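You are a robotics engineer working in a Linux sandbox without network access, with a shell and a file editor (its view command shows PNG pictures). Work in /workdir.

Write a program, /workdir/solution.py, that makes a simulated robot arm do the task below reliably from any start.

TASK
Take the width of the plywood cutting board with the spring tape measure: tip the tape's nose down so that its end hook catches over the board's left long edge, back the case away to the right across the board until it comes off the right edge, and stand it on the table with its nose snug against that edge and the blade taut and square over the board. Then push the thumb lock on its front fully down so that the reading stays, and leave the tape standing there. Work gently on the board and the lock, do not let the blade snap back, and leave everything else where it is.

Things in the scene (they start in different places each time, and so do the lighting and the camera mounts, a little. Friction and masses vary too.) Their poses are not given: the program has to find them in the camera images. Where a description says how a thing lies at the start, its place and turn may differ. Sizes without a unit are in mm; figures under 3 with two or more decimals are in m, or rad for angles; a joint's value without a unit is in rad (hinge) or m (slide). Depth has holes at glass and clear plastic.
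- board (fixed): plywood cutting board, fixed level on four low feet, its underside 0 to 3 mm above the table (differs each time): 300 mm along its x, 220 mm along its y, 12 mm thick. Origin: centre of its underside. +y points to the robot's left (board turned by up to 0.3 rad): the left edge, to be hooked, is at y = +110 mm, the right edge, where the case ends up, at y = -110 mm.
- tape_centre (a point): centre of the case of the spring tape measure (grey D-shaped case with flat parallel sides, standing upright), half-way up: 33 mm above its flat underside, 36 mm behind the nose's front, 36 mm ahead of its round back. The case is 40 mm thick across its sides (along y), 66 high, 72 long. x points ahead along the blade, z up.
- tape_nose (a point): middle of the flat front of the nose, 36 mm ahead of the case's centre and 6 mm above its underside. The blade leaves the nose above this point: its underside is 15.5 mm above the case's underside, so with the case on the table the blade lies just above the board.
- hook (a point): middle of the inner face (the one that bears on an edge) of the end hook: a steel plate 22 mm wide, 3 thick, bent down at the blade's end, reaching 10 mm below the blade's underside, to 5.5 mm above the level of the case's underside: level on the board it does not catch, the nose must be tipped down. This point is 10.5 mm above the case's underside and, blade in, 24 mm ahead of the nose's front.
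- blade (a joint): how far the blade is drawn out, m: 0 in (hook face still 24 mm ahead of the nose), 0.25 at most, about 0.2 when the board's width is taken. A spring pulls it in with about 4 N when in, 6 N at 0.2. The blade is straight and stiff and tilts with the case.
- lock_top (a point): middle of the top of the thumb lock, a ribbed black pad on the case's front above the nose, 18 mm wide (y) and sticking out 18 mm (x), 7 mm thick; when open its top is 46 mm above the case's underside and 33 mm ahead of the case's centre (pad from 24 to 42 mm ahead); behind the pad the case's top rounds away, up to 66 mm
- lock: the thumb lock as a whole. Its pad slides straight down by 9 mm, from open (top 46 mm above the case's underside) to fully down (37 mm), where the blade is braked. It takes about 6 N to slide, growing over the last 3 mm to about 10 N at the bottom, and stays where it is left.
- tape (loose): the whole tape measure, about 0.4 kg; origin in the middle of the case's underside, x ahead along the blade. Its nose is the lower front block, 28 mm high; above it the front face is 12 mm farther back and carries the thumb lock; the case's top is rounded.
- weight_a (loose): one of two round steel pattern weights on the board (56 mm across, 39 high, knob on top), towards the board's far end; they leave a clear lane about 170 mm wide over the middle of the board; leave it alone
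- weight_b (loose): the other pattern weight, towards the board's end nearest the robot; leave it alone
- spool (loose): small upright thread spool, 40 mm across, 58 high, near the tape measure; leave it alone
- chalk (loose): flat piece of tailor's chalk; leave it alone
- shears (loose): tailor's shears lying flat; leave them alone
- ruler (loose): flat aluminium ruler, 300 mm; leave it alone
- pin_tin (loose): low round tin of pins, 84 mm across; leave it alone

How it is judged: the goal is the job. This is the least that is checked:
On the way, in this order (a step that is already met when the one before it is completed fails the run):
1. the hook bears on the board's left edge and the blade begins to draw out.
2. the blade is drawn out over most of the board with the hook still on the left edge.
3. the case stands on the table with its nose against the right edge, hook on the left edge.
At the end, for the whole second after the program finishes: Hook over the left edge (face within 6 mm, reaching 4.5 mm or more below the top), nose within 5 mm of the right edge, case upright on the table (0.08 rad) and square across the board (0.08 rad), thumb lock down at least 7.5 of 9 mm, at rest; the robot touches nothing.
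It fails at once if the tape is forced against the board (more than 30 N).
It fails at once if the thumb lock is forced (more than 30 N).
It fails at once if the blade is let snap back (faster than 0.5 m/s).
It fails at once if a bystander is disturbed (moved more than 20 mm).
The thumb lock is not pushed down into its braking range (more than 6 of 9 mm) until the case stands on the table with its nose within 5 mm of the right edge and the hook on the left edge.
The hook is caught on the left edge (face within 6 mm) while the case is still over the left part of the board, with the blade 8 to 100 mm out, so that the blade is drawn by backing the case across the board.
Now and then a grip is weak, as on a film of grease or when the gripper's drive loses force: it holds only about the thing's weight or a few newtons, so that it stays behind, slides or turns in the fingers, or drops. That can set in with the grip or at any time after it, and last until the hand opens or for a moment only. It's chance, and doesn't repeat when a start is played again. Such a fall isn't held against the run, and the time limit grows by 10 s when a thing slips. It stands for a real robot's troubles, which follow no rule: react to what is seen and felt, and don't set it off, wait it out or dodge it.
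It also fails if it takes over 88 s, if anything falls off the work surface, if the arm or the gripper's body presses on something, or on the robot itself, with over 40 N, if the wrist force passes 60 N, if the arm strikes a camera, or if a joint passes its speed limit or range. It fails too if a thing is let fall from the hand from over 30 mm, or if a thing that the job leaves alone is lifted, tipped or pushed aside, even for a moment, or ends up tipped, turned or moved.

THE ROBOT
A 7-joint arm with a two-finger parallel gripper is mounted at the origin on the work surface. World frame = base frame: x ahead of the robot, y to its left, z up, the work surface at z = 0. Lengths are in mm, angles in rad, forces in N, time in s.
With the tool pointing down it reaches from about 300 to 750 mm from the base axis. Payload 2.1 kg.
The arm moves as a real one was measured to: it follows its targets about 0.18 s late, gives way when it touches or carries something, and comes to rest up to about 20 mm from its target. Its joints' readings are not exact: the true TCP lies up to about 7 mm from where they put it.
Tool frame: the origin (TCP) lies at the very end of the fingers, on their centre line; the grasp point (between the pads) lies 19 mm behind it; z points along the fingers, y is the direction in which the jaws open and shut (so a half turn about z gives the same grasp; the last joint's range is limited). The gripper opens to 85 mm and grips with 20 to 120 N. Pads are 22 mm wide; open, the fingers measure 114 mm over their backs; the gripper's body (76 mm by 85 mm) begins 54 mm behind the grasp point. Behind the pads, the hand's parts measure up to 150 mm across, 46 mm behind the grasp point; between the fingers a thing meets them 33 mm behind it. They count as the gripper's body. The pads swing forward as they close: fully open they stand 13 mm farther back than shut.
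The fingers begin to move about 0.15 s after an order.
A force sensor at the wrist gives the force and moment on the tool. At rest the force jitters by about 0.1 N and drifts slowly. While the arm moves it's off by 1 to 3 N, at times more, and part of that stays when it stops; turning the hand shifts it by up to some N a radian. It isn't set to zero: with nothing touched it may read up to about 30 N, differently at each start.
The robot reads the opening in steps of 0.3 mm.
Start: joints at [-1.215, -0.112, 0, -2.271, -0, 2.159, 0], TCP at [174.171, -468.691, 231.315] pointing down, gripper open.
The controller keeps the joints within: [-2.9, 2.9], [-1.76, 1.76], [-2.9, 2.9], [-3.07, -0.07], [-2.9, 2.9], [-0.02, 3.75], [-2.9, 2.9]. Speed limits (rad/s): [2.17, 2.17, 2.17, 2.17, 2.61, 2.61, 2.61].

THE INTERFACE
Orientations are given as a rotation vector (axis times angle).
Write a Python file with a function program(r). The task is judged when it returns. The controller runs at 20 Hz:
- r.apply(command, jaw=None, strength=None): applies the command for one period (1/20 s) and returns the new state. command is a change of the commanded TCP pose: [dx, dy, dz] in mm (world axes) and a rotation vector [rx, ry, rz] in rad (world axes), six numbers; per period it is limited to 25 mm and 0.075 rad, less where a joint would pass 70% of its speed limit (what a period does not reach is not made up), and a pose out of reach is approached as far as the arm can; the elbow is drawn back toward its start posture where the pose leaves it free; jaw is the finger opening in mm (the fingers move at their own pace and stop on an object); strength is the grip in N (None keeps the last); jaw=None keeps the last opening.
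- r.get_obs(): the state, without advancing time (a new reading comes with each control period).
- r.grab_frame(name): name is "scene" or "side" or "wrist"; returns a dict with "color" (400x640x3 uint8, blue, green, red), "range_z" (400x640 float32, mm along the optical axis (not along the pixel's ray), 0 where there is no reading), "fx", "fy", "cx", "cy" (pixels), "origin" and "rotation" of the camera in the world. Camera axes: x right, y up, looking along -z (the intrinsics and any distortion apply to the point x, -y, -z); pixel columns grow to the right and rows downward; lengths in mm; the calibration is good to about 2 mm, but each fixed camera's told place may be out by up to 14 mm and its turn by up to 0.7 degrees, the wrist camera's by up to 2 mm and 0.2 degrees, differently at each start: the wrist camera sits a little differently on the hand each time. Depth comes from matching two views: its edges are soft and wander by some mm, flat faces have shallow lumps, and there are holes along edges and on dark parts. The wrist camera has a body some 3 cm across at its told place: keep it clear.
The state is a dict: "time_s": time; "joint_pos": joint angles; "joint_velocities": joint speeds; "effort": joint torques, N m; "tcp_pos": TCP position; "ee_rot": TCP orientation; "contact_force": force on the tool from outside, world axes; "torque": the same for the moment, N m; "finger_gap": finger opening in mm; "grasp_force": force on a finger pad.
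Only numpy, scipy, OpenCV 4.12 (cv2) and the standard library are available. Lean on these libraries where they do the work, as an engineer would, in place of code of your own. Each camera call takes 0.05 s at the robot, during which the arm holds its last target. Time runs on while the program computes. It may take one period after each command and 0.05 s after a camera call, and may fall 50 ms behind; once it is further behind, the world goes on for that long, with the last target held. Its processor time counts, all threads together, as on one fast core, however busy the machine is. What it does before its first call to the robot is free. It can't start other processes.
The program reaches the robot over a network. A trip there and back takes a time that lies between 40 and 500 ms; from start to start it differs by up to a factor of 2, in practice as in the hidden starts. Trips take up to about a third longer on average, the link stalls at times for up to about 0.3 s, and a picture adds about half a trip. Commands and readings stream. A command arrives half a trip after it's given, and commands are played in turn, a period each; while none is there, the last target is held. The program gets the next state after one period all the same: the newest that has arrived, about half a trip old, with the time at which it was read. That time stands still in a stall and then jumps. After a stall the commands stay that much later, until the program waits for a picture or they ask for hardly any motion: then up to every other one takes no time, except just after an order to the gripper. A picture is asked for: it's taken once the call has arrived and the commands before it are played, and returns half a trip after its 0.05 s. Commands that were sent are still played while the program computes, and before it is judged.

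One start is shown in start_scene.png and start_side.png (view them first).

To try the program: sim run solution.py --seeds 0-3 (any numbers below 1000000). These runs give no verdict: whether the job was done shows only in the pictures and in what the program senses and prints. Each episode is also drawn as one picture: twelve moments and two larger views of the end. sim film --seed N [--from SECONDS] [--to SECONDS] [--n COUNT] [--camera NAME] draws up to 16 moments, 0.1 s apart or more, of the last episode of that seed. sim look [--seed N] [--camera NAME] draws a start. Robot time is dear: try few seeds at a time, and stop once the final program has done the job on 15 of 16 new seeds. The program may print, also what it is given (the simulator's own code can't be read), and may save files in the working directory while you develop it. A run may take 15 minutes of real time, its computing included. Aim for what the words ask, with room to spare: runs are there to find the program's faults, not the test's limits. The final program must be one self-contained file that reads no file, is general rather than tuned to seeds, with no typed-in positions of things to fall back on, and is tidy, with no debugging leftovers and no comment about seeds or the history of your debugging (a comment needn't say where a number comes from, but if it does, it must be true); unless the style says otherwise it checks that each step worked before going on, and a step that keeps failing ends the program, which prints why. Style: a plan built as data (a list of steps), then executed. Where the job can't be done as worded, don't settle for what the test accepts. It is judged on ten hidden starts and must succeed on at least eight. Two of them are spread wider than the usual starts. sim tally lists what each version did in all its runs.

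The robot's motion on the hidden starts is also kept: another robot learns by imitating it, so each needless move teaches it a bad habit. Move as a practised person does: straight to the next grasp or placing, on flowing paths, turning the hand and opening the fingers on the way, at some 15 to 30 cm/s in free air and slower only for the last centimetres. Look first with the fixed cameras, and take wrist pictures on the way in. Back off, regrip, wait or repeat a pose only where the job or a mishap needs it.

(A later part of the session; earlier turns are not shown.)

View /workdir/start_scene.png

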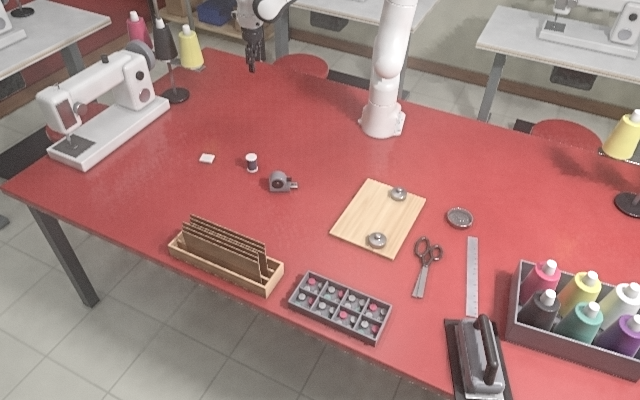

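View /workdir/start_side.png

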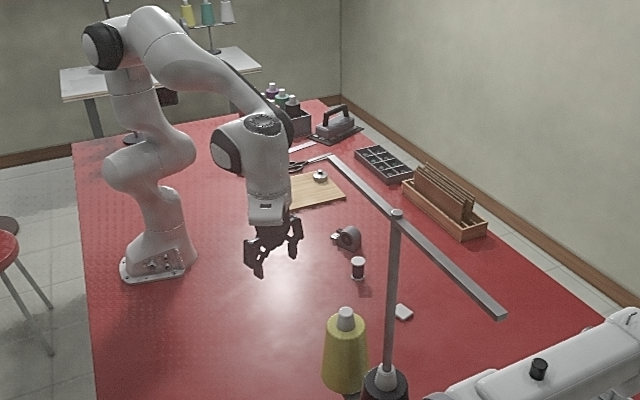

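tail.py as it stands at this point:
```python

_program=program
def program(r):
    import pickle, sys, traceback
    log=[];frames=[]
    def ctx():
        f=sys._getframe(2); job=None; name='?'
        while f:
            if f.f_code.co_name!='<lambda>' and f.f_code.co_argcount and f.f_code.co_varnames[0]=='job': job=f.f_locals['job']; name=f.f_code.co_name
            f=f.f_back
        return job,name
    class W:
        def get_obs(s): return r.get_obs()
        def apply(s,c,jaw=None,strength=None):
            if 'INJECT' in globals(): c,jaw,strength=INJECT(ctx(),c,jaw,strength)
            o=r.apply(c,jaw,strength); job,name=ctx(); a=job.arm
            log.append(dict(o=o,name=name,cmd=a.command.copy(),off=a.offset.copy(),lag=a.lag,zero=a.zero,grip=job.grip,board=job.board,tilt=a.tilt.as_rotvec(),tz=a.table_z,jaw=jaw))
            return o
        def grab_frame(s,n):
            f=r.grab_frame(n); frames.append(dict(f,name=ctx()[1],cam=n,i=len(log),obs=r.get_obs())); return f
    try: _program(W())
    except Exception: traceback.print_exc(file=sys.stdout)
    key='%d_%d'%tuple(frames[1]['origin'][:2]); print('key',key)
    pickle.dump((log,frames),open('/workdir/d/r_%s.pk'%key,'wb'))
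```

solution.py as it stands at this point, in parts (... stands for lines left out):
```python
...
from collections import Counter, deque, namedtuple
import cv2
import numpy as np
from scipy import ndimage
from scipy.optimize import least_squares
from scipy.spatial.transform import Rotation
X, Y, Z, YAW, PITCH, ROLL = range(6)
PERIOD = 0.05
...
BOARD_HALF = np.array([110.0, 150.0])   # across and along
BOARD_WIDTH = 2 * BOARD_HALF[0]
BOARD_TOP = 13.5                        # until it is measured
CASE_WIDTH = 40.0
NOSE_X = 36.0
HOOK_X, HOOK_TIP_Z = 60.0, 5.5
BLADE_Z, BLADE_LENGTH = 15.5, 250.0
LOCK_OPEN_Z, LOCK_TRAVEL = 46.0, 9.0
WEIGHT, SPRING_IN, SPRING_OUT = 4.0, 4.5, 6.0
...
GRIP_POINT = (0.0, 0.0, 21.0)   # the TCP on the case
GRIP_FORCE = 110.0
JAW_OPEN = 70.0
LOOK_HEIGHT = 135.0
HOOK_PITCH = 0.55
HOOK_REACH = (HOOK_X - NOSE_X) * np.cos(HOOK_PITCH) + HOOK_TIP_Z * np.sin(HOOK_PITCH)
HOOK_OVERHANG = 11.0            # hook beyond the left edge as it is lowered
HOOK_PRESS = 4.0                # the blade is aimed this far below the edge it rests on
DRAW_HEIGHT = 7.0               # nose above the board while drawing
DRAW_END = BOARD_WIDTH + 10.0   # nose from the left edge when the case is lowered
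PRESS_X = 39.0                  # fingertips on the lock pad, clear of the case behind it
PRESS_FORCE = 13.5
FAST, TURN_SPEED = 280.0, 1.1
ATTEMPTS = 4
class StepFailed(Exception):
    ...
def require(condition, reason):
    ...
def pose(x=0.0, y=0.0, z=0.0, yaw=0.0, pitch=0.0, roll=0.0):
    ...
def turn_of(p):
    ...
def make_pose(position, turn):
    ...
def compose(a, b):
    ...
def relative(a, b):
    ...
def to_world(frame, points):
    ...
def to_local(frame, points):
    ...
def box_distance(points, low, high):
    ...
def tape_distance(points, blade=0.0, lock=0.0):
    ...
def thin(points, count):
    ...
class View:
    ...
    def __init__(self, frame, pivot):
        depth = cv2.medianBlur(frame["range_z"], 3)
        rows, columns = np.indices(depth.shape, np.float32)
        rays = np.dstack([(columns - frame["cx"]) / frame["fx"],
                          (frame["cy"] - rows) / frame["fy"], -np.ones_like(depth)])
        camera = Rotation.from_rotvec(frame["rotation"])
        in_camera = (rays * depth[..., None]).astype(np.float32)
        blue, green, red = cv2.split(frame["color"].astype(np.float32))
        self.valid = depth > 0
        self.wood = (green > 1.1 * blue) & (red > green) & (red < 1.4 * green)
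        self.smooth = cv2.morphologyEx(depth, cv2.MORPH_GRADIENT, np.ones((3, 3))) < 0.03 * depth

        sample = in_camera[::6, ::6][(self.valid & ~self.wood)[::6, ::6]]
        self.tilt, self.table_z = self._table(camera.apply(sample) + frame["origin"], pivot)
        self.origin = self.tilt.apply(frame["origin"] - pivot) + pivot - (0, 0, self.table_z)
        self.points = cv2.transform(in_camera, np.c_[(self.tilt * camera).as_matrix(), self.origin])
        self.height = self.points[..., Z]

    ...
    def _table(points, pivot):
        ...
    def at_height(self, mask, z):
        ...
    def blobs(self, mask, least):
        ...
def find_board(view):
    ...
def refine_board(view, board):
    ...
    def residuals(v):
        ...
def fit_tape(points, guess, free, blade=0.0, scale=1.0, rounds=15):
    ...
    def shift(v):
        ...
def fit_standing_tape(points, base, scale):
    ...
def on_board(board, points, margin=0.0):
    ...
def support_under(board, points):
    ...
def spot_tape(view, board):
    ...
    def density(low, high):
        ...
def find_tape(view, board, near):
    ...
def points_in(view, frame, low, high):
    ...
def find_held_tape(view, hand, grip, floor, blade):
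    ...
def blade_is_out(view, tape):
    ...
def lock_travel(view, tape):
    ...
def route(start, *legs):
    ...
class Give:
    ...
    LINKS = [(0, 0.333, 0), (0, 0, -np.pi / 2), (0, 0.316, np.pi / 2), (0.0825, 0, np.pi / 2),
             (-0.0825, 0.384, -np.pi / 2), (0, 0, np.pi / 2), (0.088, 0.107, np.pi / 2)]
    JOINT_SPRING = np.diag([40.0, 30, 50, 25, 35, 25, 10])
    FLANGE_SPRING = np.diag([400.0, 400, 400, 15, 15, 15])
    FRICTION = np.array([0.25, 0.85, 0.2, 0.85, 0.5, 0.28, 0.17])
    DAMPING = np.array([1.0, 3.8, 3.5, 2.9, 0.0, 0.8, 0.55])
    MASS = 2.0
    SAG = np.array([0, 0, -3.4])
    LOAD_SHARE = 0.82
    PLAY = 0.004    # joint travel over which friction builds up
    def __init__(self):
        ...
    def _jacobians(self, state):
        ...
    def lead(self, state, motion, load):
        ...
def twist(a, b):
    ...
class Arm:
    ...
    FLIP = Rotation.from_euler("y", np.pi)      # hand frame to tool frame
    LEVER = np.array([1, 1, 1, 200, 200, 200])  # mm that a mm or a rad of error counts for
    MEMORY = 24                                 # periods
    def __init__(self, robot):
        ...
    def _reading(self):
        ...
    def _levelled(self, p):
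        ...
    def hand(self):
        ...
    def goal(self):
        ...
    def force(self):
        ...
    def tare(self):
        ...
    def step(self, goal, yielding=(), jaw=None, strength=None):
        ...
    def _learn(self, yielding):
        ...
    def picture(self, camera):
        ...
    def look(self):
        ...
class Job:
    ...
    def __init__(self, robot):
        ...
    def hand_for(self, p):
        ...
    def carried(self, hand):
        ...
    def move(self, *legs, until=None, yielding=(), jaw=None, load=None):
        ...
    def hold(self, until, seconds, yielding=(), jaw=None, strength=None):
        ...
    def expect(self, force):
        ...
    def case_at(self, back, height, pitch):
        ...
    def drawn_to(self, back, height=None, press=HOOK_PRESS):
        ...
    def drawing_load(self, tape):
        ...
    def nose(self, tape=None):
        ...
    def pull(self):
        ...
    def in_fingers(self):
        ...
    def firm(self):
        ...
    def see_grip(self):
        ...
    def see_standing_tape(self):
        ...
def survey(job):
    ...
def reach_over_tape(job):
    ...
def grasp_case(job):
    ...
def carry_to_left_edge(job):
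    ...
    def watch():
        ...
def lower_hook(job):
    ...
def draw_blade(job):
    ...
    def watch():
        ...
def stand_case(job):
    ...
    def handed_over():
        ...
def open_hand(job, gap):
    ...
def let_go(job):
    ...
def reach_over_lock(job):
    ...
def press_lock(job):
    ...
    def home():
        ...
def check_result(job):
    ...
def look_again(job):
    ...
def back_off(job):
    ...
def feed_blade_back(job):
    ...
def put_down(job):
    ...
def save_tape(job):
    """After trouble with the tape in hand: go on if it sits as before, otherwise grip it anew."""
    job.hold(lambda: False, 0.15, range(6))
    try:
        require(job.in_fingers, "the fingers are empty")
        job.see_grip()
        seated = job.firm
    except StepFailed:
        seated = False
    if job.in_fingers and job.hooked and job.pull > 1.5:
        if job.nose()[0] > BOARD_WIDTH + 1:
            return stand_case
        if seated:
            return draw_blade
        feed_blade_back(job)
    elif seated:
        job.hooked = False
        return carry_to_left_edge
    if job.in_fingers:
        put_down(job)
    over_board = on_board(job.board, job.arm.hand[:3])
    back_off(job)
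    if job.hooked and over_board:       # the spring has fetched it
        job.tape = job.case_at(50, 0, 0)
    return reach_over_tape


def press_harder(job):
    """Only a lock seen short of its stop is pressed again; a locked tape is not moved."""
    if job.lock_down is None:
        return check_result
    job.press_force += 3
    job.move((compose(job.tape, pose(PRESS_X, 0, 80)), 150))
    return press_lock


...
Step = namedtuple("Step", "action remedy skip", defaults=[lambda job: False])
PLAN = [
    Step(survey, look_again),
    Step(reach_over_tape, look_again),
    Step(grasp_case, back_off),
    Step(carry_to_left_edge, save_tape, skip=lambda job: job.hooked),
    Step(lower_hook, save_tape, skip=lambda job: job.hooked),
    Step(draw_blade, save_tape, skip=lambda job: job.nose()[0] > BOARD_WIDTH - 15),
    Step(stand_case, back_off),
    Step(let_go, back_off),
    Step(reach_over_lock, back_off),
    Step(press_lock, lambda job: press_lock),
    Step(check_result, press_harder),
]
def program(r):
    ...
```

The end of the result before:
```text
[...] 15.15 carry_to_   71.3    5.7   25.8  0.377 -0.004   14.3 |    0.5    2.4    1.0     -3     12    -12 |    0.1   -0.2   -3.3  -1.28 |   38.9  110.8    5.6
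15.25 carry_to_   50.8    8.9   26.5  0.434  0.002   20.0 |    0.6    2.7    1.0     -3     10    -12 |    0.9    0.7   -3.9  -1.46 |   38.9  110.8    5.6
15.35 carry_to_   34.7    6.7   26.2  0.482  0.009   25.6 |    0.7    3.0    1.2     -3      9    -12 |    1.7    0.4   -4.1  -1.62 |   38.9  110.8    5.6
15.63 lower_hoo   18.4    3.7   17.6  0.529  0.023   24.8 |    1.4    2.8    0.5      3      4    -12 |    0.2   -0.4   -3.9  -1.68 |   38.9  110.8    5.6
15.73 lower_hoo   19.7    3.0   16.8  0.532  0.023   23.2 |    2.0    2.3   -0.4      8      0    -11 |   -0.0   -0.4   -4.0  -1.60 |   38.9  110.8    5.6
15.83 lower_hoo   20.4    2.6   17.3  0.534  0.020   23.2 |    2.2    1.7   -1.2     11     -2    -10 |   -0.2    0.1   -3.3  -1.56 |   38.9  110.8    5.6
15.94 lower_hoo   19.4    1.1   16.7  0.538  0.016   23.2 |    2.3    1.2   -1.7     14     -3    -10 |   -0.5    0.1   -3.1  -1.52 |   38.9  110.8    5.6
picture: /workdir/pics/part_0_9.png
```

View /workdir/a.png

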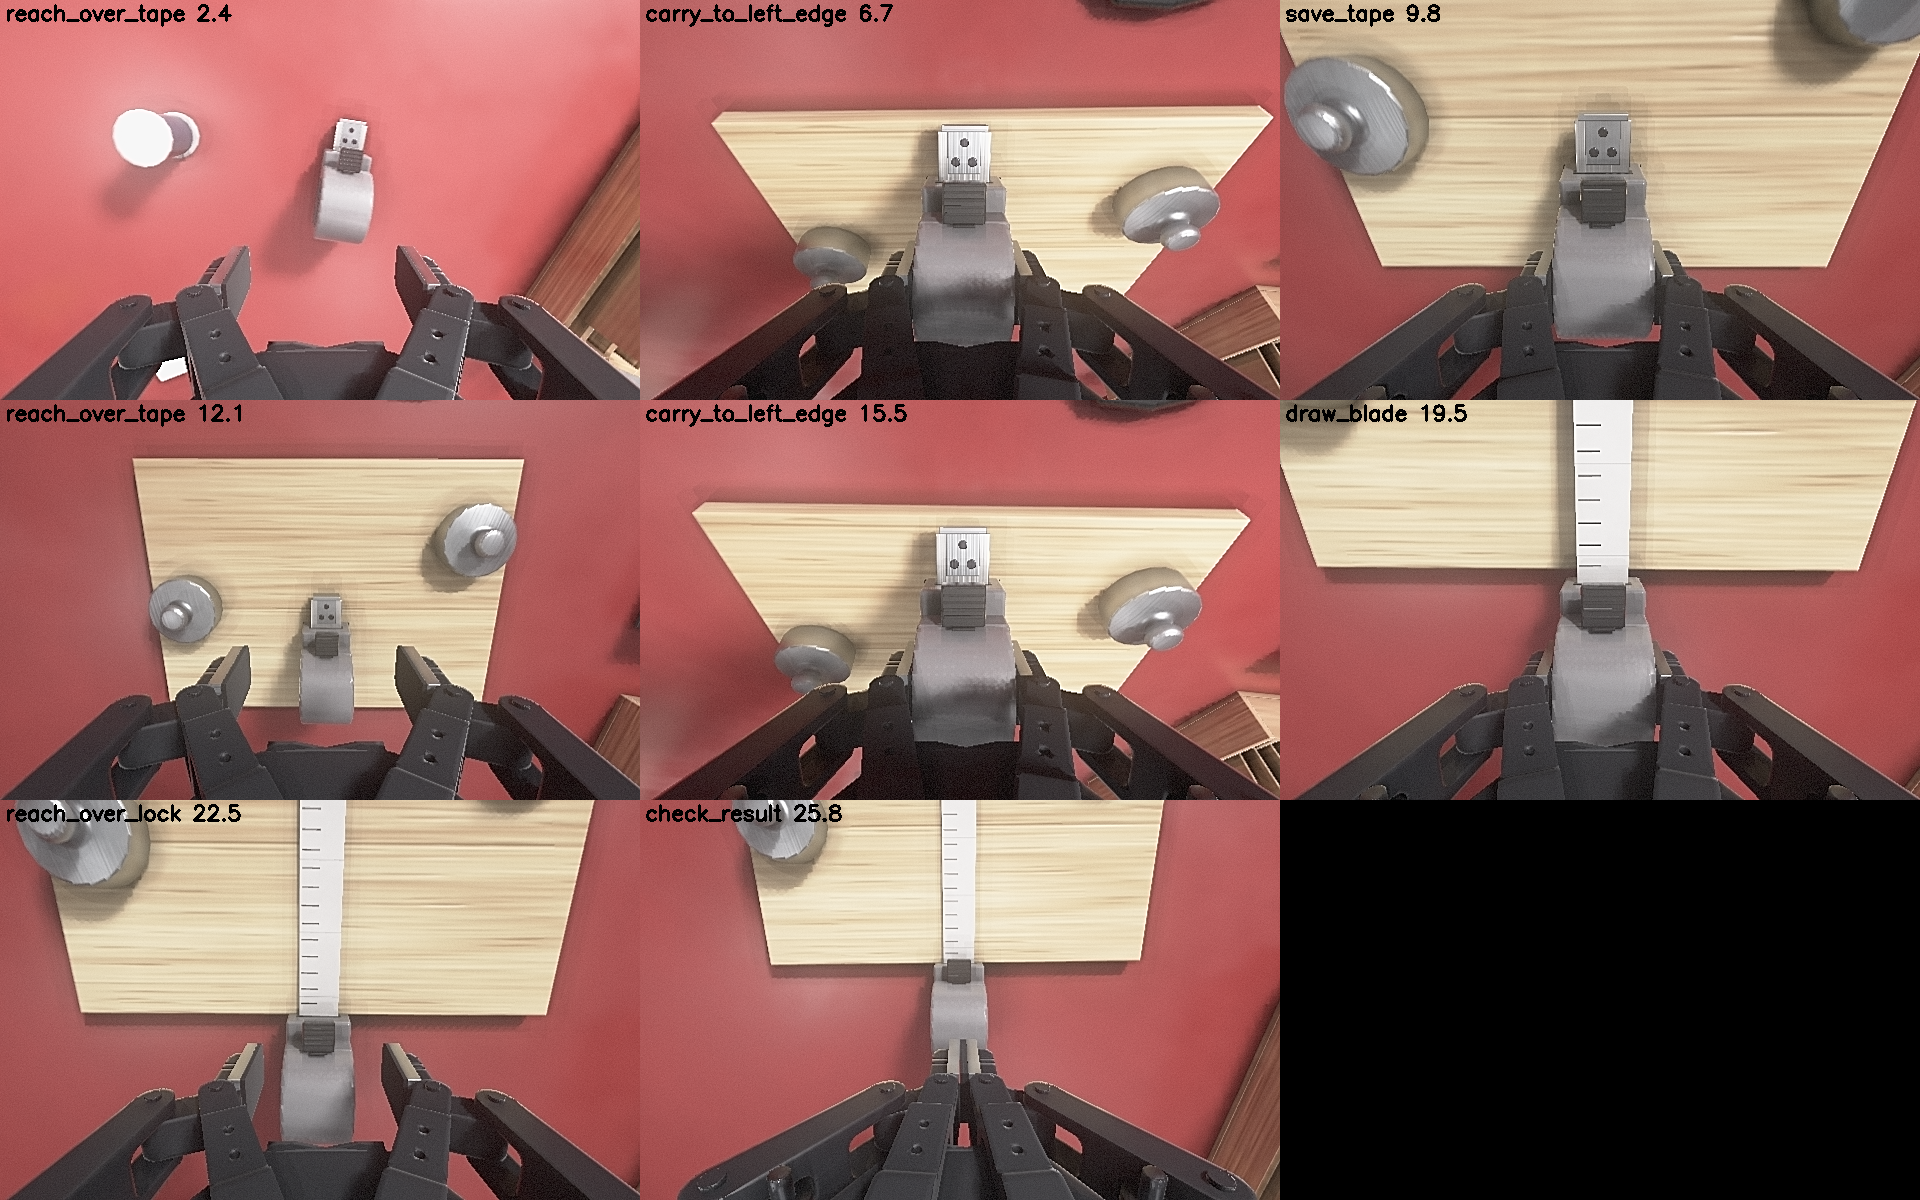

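```bash
cd /workdir; python3 - <<'E'
s=open('solution.py').read()
a=s.index("    if job.in_fingers and job.hooked and job.pull > 1.5:"); b=s.index("def press_harder")
s=s[:a]+'''    if job.in_fingers and job.hooked:
        if job.pull < 1.5:
            print("the hook has come off and the blade has run in")
            job.hooked = False
        elif job.nose()[0] > BOARD_WIDTH + 1:
            return stand_case
        elif seated:
            return draw_blade
        else:
            feed_blade_back(job)
    if job.in_fingers:
        if seated:
            return carry_to_left_edge
        put_down(job)
    fetched = job.hooked and job.nose()[0] < BOARD_WIDTH
    back_off(job)
    if fetched:     # the spring has pulled the case across the board
        job.tape = job.case_at(70, 0, 0)
    return reach_over_tape


'''+s[b:]
s=s.replace("(green > 1.1 * blue) & (red > green)","(green > 1.08 * blue) & (red >= green)")
open('solution.py','w').write(s)
s=open('tail.py').read()
s=s.replace("job,name=ctx(); a=job.arm","job,name=ctx(); a=job.arm; o=spoof(o)").replace("def get_obs(s): return r.get_obs()","def get_obs(s): return spoof(r.get_obs())").replace("    class W:","""    def spoof(o):
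        st=globals().get('_st')
        if st and st.get('on') and not st.get('over') and st['cfg'].get('grease'): o=dict(o,grasp_force=110.,finger_gap=38.9)
        return o
    class W:""")
open('tail.py','w').write(s)
E
cat solution.py inj.py tail.py > dev.py
t(){ echo "$2" > inj.json; echo "== $2"; sim run dev.py --seeds $1 | grep -v -e drawn -e '1 run' -e printed; }
t 10 '{"step":"carry_to_left_edge","at":1,"jaw":41,"dur":22,"grease":1}'
t 11 '{"step":"carry_to_left_edge","at":20,"jaw":43,"dur":6}'
t 12 '{"step":"lower_hook","at":8,"jaw":40.1,"dur":999,"grease":1}'
t 14 '{"step":"stand_case","at":2,"jaw":43,"dur":6}'
t 15 '{"step":"carry_to_left_edge","at":26,"jaw":43,"dur":6}'
```

```text
== {"step":"carry_to_left_edge","at":1,"jaw":41,"dur":22,"grease":1}
seed 10: stopped at 12.59 s: the arm or the gripper's body pressed on something with over 40 N (gripper body on spool_c2) (12.59 s, 0.21 s of it while the program computed)
  peaks (forces smoothed over 0.04 s; joint_speed as a share of its limit): {'wrist_N': 32.65, 'joint_speed': 0.47}
    inject at 3.45 [525.5 -13.5]
    4.1 s, carry_to_left_edge: the tape's weight is not on the hand
    7.4 s, reach_over_tape: no upright tape measure under the hand
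== {"step":"carry_to_left_edge","at":20,"jaw":43,"dur":6}
seed 11: ran (23.47 s, 0.3 s of it while the program computed)
  peaks (forces smoothed over 0.04 s; joint_speed as a share of its limit): {'wrist_N': 16.57, 'joint_speed': 0.67}
    inject at 4.93 [306.   33.4]
    5.3 s, carry_to_left_edge: the grip gave way
    done: nose 0.2 mm from the right edge, -0.000 rad off square, lock 9.1 mm down
    key 1530_520
== {"step":"lower_hook","at":8,"jaw":40.1,"dur":999,"grease":1}
seed 12: ran (26.89 s, 0.18 s of it while the program computed)
  peaks (forces smoothed over 0.04 s; joint_speed as a share of its limit): {'wrist_N': 15.18, 'joint_speed': 0.52}
    inject at 7.03 [14.2 18.4]
    8.9 s, lower_hook: the hook did not come down beyond the left edge
    done: nose 0.8 mm from the right edge, 0.001 rad off square, lock 9.1 mm down
    key 1542_514
== {"step":"stand_case","at":2,"jaw":43,"dur":6}
seed 14: stopped at 16.32 s: the arm or the gripper's body pressed on something with over 40 N (gripper body on spool_c2) (16.32 s, 0.12 s of it while the program computed)
  peaks (forces smoothed over 0.04 s; joint_speed as a share of its limit): {'wrist_N': 10.1, 'joint_speed': 0.51}
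    inject at 10.38 [224.1   6.6]
    11.0 s, stand_case: the case left the fingers
== {"step":"carry_to_left_edge","at":26,"jaw":43,"dur":6}
seed 15: ran (32.68 s, 0.26 s of it while the program computed)
  peaks (forces smoothed over 0.04 s; joint_speed as a share of its limit): {'wrist_N': 22.7, 'joint_speed': 0.72}
    inject at 5.37 [319.8  33.6]
    5.7 s, carry_to_left_edge: the grip gave way
    14.0 s, stand_case: the case does not come to rest at the right edge
    20.0 s, stand_case: the case does not come to rest at the right edge
    25.6 s, stand_case: the case does not come to rest at the right edge
    31.3 s, stand_case: the case does not come to rest at the right edge
    giving up: this step keeps failing
    key 1536_478
```

```bash
cd /workdir; ls -t pics | head -5; sim film --seed 10 --from 3.4 --to 12.6 --n 16 --camera wrist;  sim film --seed 14 --from 10.2 --to 16.3 --n 16 --camera wrist; python3 show.py 1536_478 3 5 15
```

View /workdir/a.png

```text
film_31_15.png
film_30_14.png
film_29_12.png
film_28_11.png
film_27_10.png
picture: /workdir/pics/part_1_10.png
picture: /workdir/pics/part_2_14.png
t name | case back,lat,h(nose over board),pitch,yaw hookz | offset(along lat z yaw pitch roll) | F(along lat z) Tpitch | gap gf lag
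 5.12 carry_to_  391.0  -62.1   36.5  0.020  0.752   44.0 |    0.8   -1.9    0.2      5      6     -5 |   -1.4   -0.8   -2.4  -0.09 |   38.9  110.8    5.4
 5.27 carry_to_  346.9  -44.8   35.2  0.047  0.603   34.3 |    0.8   -2.0    0.4      5      6     -4 |   -0.1   -0.8   -3.0  -0.30 |   38.9  110.7    5.7
 5.41 carry_to_  309.0  -30.1   33.0  0.072  0.455   26.1 |    0.9   -2.0    0.6      6      6     -3 |    0.4   -1.2   -2.8  -0.31 |   38.9  110.6    5.8
 5.56 carry_to_  270.8  -19.3   31.0  0.094  0.292   21.0 |    1.1   -1.9    0.7      7      6     -3 |    0.4   -1.1   -3.9  -0.34 |   38.9  110.6    6.0
 5.71 carry_to_  235.1   -6.1   28.6  0.115  0.136   17.1 |    1.1   -1.9    0.7      8      7     -2 |   -1.3   -0.1   -0.3  -0.29 |   42.1    0.0    6.2
 5.86 save_tape  203.6    3.0   32.9  0.159  0.038   16.0 |    1.1   -1.9    0.7      8      7     -2 |   -1.0    0.7   -0.7  -0.32 |   42.9    0.0    6.3
 6.25 save_tape  188.0   -0.3   62.0  0.251  0.017   29.8 |    1.1   -1.9    0.7      8      7     -2 |    0.3   -1.1    0.5  -0.56 |    3.5    0.0    6.3
 6.40 save_tape  190.4   -0.1   59.2  0.254  0.015   25.8 |    1.1   -1.9    0.7      8      7     -2 |   -0.4   -0.9    0.2  -0.52 |   12.1    0.0    6.3
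 6.55 save_tape  191.3    0.3   57.8  0.256  0.015   23.7 |    1.1   -1.9    0.7      8      7     -2 |   -0.1   -0.7    0.4  -0.51 |   34.6    0.0    6.3
 6.57 save_tape  191.3    0.3   57.7  0.256  0.015   23.6 |    1.1   -1.9    0.7      8      7     -2 |   -0.0   -0.5    0.5  -0.52 |   37.0    0.0    6.3
 6.85 save_tape  191.5    0.2   57.7  0.259  0.016   23.0 |    1.1   -1.9    0.7      8      7     -2 |    0.1   -0.5    0.5  -0.52 |   69.9    0.0    6.3
 7.00 save_tape  191.5    0.2   57.7  0.259  0.016   22.9 |    0.4   -1.8    1.2     13     11      5 |   -0.0   -0.5    0.7  -0.53 |   69.9    0.0    6.3
 7.16 save_tape  192.0   -0.1   57.8  0.261  0.016   22.5 |   -0.2   -1.8    1.5     16     14     10 |   -0.3   -0.9    0.4  -0.52 |   69.9    0.0    6.3
 7.31 save_tape  192.3   -0.2   57.8  0.263  0.016   22.1 |   -0.8   -1.9    1.7     19     17     13 |   -0.3   -0.7    0.5  -0.54 |   69.9    0.0    6.3
 7.46 reach_ove  191.7   -1.2   60.1  0.263  0.016   24.6 |   -1.4   -1.9    1.0     22     20     16 |   -0.3   -0.7   -0.2  -0.55 |   69.9    0.0    6.3
 7.60 reach_ove  189.9   -3.1   69.1  0.256  0.009   35.4 |   -1.5   -2.4    0.1     23     22     17 |   -0.2   -0.8    0.7  -0.52 |   69.9    0.0    6.3
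 7.72 reach_ove  188.6   -3.2   75.4  0.250  0.004   43.2 |   -1.4   -3.2   -0.9     24     24     17 |   -0.2   -0.6    0.5  -0.53 |   69.9    0.0    6.3
 8.35 grasp_cas  214.7    2.6  129.5 -0.006 -0.001  146.2 |   -1.3   -3.3   -0.2     23     26     17 |   -0.2   -0.1    1.2   0.06 |   69.9    0.0    6.3
 8.48 grasp_cas  214.0    4.1  127.4 -0.007  0.000  144.4 |   -2.1   -2.4    1.8     19     25     17 |   -0.0   -0.8    0.6   0.01 |   69.9    0.0    6.3
 8.65 grasp_cas  216.7    4.5  121.7 -0.009 -0.013  139.2 |   -2.7   -1.4    2.4     16     24     15 |    1.3   -0.5    1.5  -0.07 |   69.9    0.0    6.3
 8.80 grasp_cas  231.2    5.1  107.8 -0.009 -0.087  125.5 |   -2.8   -1.1    2.5     15     23     14 |   -0.0   -0.8   -0.2  -0.01 |   69.9    0.0    5.9
 8.95 grasp_cas  254.8    7.2   90.6 -0.008 -0.193  108.1 |   -2.8   -1.0    2.4     14     22     14 |    0.2   -0.3    0.3   0.06 |   69.9    0.0    5.6
 9.08 grasp_cas  276.4    9.6   75.4 -0.006 -0.287   92.5 |   -2.7   -1.0    2.3     14     22     13 |   -0.5   -1.1    0.2   0.14 |   69.9    0.0    5.4
 9.18 grasp_cas  286.9   10.7   64.6 -0.004 -0.332   81.4 |   -2.6   -1.1    2.1     15     22     13 |   -1.0   -0.7    1.1   0.19 |   69.9    0.0    5.3
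 9.18 grasp_cas  286.9   10.7   64.6 -0.004 -0.332   81.4 |   -2.6   -1.1    2.1     15     22     13 |   -1.0   -0.7    1.1   0.19 |   69.9    0.0    5.3
 9.55 grasp_cas  294.9   13.0   23.8  0.006 -0.364   37.6 |   -2.5   -1.1    2.1     17     22     12 |   -0.3   -0.6   -0.3   0.03 |   69.9    0.0    5.3
 9.70 grasp_cas  295.0   12.3   19.8  0.005 -0.364   33.9 |   -2.3   -1.0    2.3     20     23     11 |   -0.2   -0.7    0.6   0.03 |   69.9    0.0    5.3
 9.85 grasp_cas  295.4   12.3   13.6  0.005 -0.364   27.6 |   -2.2   -1.1    3.6     23     24      9 |    0.2   -1.1    0.8   0.01 |   69.9    0.0    5.3
10.00 grasp_cas  296.5   13.4    7.9  0.008 -0.365   21.2 |   -2.2   -1.1    4.0     24     25      8 |    0.3    0.1   -0.2   0.05 |   69.9    0.0    5.3
10.14 grasp_cas  297.1   14.1    5.9  0.008 -0.366   18.9 |   -2.2   -1.1    4.0     24     25      8 |   -0.2    0.6    0.2   0.05 |   69.9    0.0    5.3
10.29 grasp_cas  297.3   14.3    5.4  0.008 -0.368   18.7 |   -2.2   -1.1    4.0     24     25      8 |    0.1    0.4    0.1   0.05 |   69.9    0.0    5.3
10.44 grasp_cas  297.2   14.3    5.4  0.007 -0.369   18.8 |   -2.2   -1.1    4.0     24     25      8 |    0.1    0.4   -0.1   0.03 |   50.7    0.0    5.3
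10.60 stand_cas  262.1    0.1  -14.0  0.000 -0.369    1.4 |   -2.3   -1.0    3.9     25     25      7 |    0.2    2.0    6.2  -0.06 |   38.9  111.4    5.3
10.75 stand_cas  262.0   -0.0  -14.0 -0.000 -0.370    1.6 |   -2.7   -0.6    3.4     27     25      6 |   -0.2    0.3    2.0   0.16 |   38.9  111.1    5.3
10.90 stand_cas  262.1   -0.1  -14.0 -0.001 -0.370    1.7 |   -2.9   -0.4    3.0     29     25      6 |    1.0    0.8    2.9  -0.15 |   38.9  111.1    5.3
10.94 stand_cas  262.4   -0.2  -13.9 -0.001 -0.371    1.7 |   -3.1   -0.2    2.8     29     25      5 |    1.2    0.8    1.3  -0.19 |   38.9  111.1    5.3
11.19 stand_cas  267.1   -6.1  -14.0  0.002 -0.381    1.1 |   -4.3    0.1    2.5     25     25      5 |   -0.2    1.4   -1.2   0.10 |   38.9  110.8    5.3
11.34 stand_cas  265.5  -14.0  -14.1  0.007 -0.358   -0.4 |   -6.0    0.2    2.2     19     25      5 |   -0.6    0.8   -1.4  -0.00 |   38.9  110.7    5.3
11.49 stand_cas  261.9  -22.4  -14.0  0.011 -0.325   -1.5 |   -7.4    0.2    1.9     12     25      4 |   -0.6    0.5   -1.6   0.00 |   38.9  110.7    5.3
11.63 stand_cas  257.9  -29.8  -14.0  0.015 -0.288   -2.4 |   -8.4    0.2    1.7      7     25      4 |   -0.2    0.6   -1.5  -0.01 |   38.9  110.8    5.3
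11.80 stand_cas  253.1  -37.8  -14.0  0.019 -0.243   -3.3 |   -9.4    0.3    1.4      2     25      3 |   -0.5    0.3   -1.8  -0.04 |   38.9  110.8    5.3
11.94 stand_cas  250.0  -44.3  -14.0  0.024 -0.203   -4.5 |  -10.2    0.4    1.2     -3     25      3 |   -2.6    1.8   -1.4   0.57 |   38.9  111.0    5.3
12.09 stand_cas  249.9  -50.7  -13.9  0.032 -0.164   -6.4 |  -11.4    0.7    0.9     -6     25      3 |   -2.8    1.7   -1.5   0.64 |   38.9  110.8    5.3
12.24 stand_cas  249.7  -57.4  -13.9  0.039 -0.124   -8.1 |  -12.9    1.0    0.7     -8     25      3 |   -4.0    1.4   -1.2   0.98 |   38.9  110.8    5.3
12.39 stand_cas  249.5  -64.2  -13.8  0.047 -0.084   -9.9 |  -14.4    1.3    0.6    -10     25      4 |   -5.0    1.9   -0.6   1.31 |   38.9  110.8    5.3
12.55 stand_cas  249.2  -71.5  -13.7  0.055 -0.044  -12.0 |  -16.0    1.6    0.5    -10     25      5 |   -6.8    1.9   -0.9   1.66 |   38.9  110.8    5.3
12.69 stand_cas  249.0  -77.4  -13.6  0.065 -0.013  -14.2 |  -17.5    1.8    0.4    -10     25      7 |   -7.4    2.1   -1.7   1.89 |   38.9  110.7    5.3
12.84 stand_cas  248.8  -80.3  -13.6  0.072  0.002  -15.9 |  -19.4    2.0    0.1     -9     25      9 |   -9.9    3.0   -0.8   2.58 |   38.9  110.7    5.3
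13.00 stand_cas  248.7  -80.6  -13.6  0.071  0.009  -15.8 |  -21.3    2.1   -0.4     -7     25     12 |  -11.1    2.4   -0.1   2.98 |   38.9  110.7    5.3
13.14 stand_cas  248.6  -80.6  -13.6  0.069  0.012  -15.3 |  -21.3    2.1   -0.4     -7     25     12 |  -11.9    2.6    0.5   3.21 |   38.9  110.8    5.3
13.30 stand_cas  248.5  -80.7  -13.6  0.068  0.012  -15.0 |  -21.3    2.1   -0.4     -7     25     12 |  -12.7    2.9    0.6   3.47 |   38.9  110.8    5.3
13.45 stand_cas  248.5  -80.7  -13.6  0.068  0.012  -14.9 |  -21.3    2.1   -0.4     -7     25     12 |  -13.2    3.0    0.7   3.57 |   38.9  110.8    5.3
13.60 stand_cas  248.3  -80.7  -13.5  0.068  0.011  -14.8 |  -21.3    2.1   -0.4     -7     25     12 |  -14.6    3.2    1.0   4.02 |   38.9  110.8    5.3
13.75 stand_cas  248.2  -80.7  -13.5  0.067  0.011  -14.7 |  -21.3    2.1   -0.4     -7     25     12 |  -16.2    3.5    1.4   4.47 |   38.9  110.8    5.3
13.89 stand_cas  248.1  -80.7  -13.5  0.067  0.011  -14.6 |  -21.3    2.1   -0.4     -7     25     12 |  -17.7    3.8    1.7   4.90 |   38.9  110.8    5.3
14.04 back_off   284.0  -81.4    8.7  0.071  0.010    3.9 |  -21.3    2.1   -0.4     -7     25     12 |  -19.2    4.0    2.0   5.36 |   38.9  110.8    5.3
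14.20 back_off   283.8  -81.4    8.7  0.071  0.010    4.0 |  -21.3    2.1   -0.4     -7     25     12 |  -21.0    4.1    2.1   5.88 |   38.9  110.8    5.3
14.35 back_off   283.7  -81.4    8.7  0.071  0.010    4.1 |  -21.3    2.1   -0.4     -7     25     12 |  -22.4    4.2    2.0   6.28 |   38.9  110.8    5.3
14.50 back_off   268.2  -84.5    8.6  0.043  0.004   12.5 |  -22.1    2.1   -0.1     -7     28     13 |   -0.9    0.1    0.3  -0.05 |   52.3    0.0    5.3
14.64 back_off   240.9  -84.4    8.8  0.019  0.021   19.8 |  -21.9    1.2    0.9     -4     34     11 |    1.4    0.4   -0.4  -0.23 |   69.7    0.0    5.3
14.80 back_off   234.1  -83.6    8.3  0.015  0.028   20.3 |  -19.8    0.9    1.3      3     35      9 |   -0.2    0.2   -0.0   0.00 |   69.9    0.0    5.3
14.94 back_off   234.5  -84.4    8.8  0.011  0.020   21.7 |  -17.9    0.7    1.2      8     35      7 |   -0.2    0.3   -0.8  -0.02 |   69.9    0.0    5.3
```

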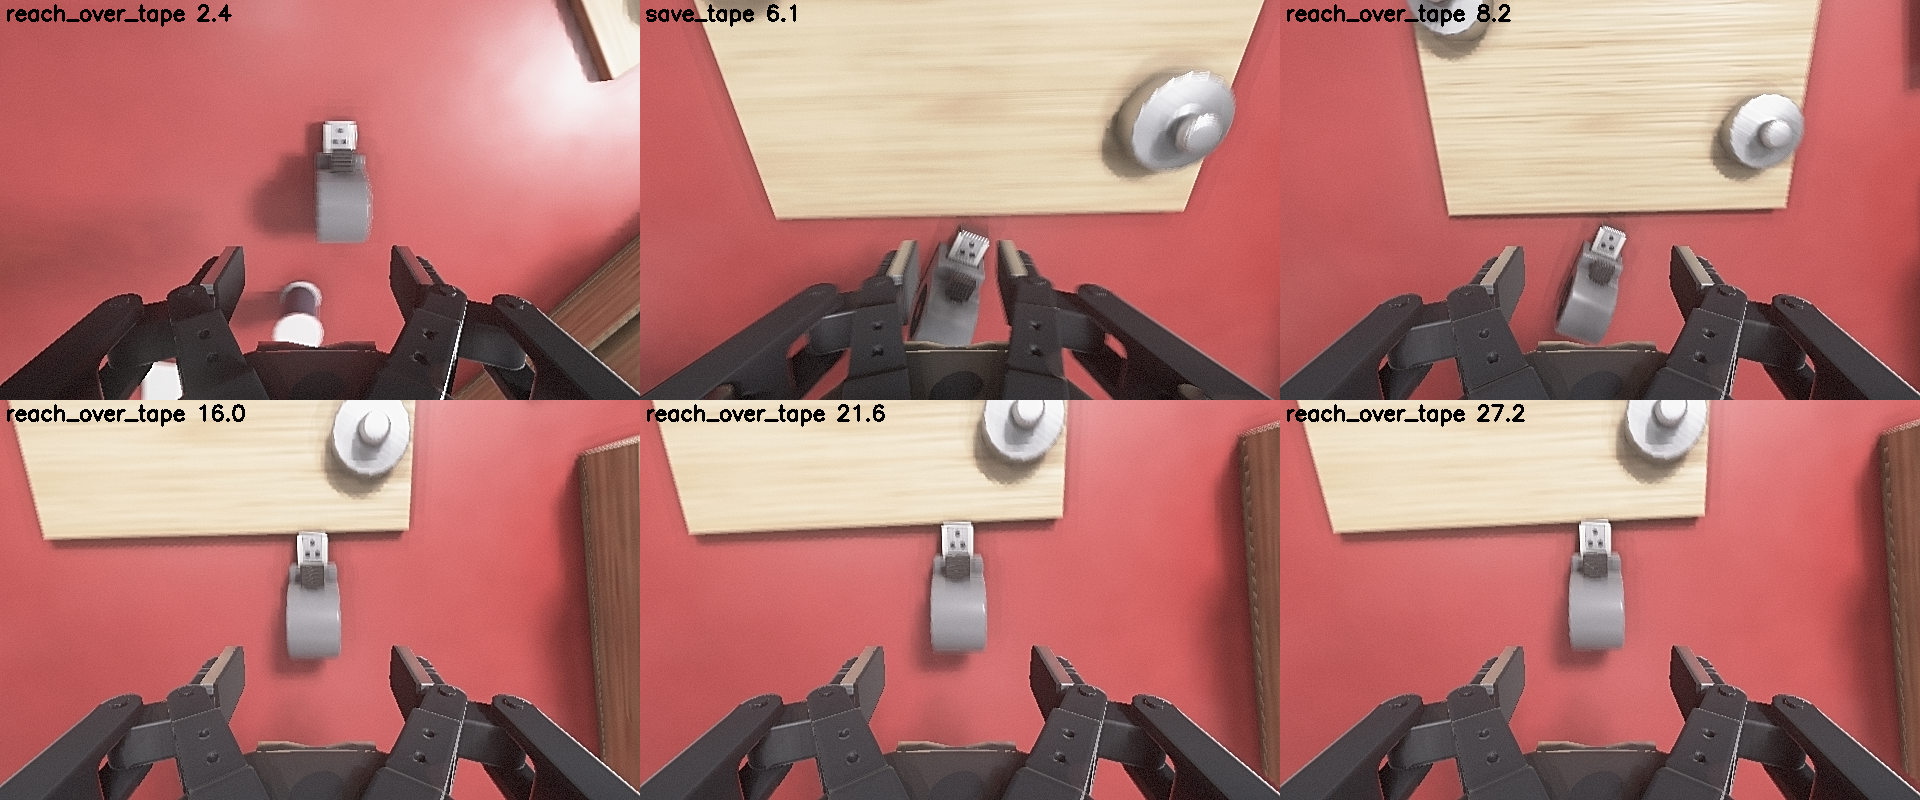

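View /workdir/pics/part_1_10.png

View /workdir/pics/part_2_14.png

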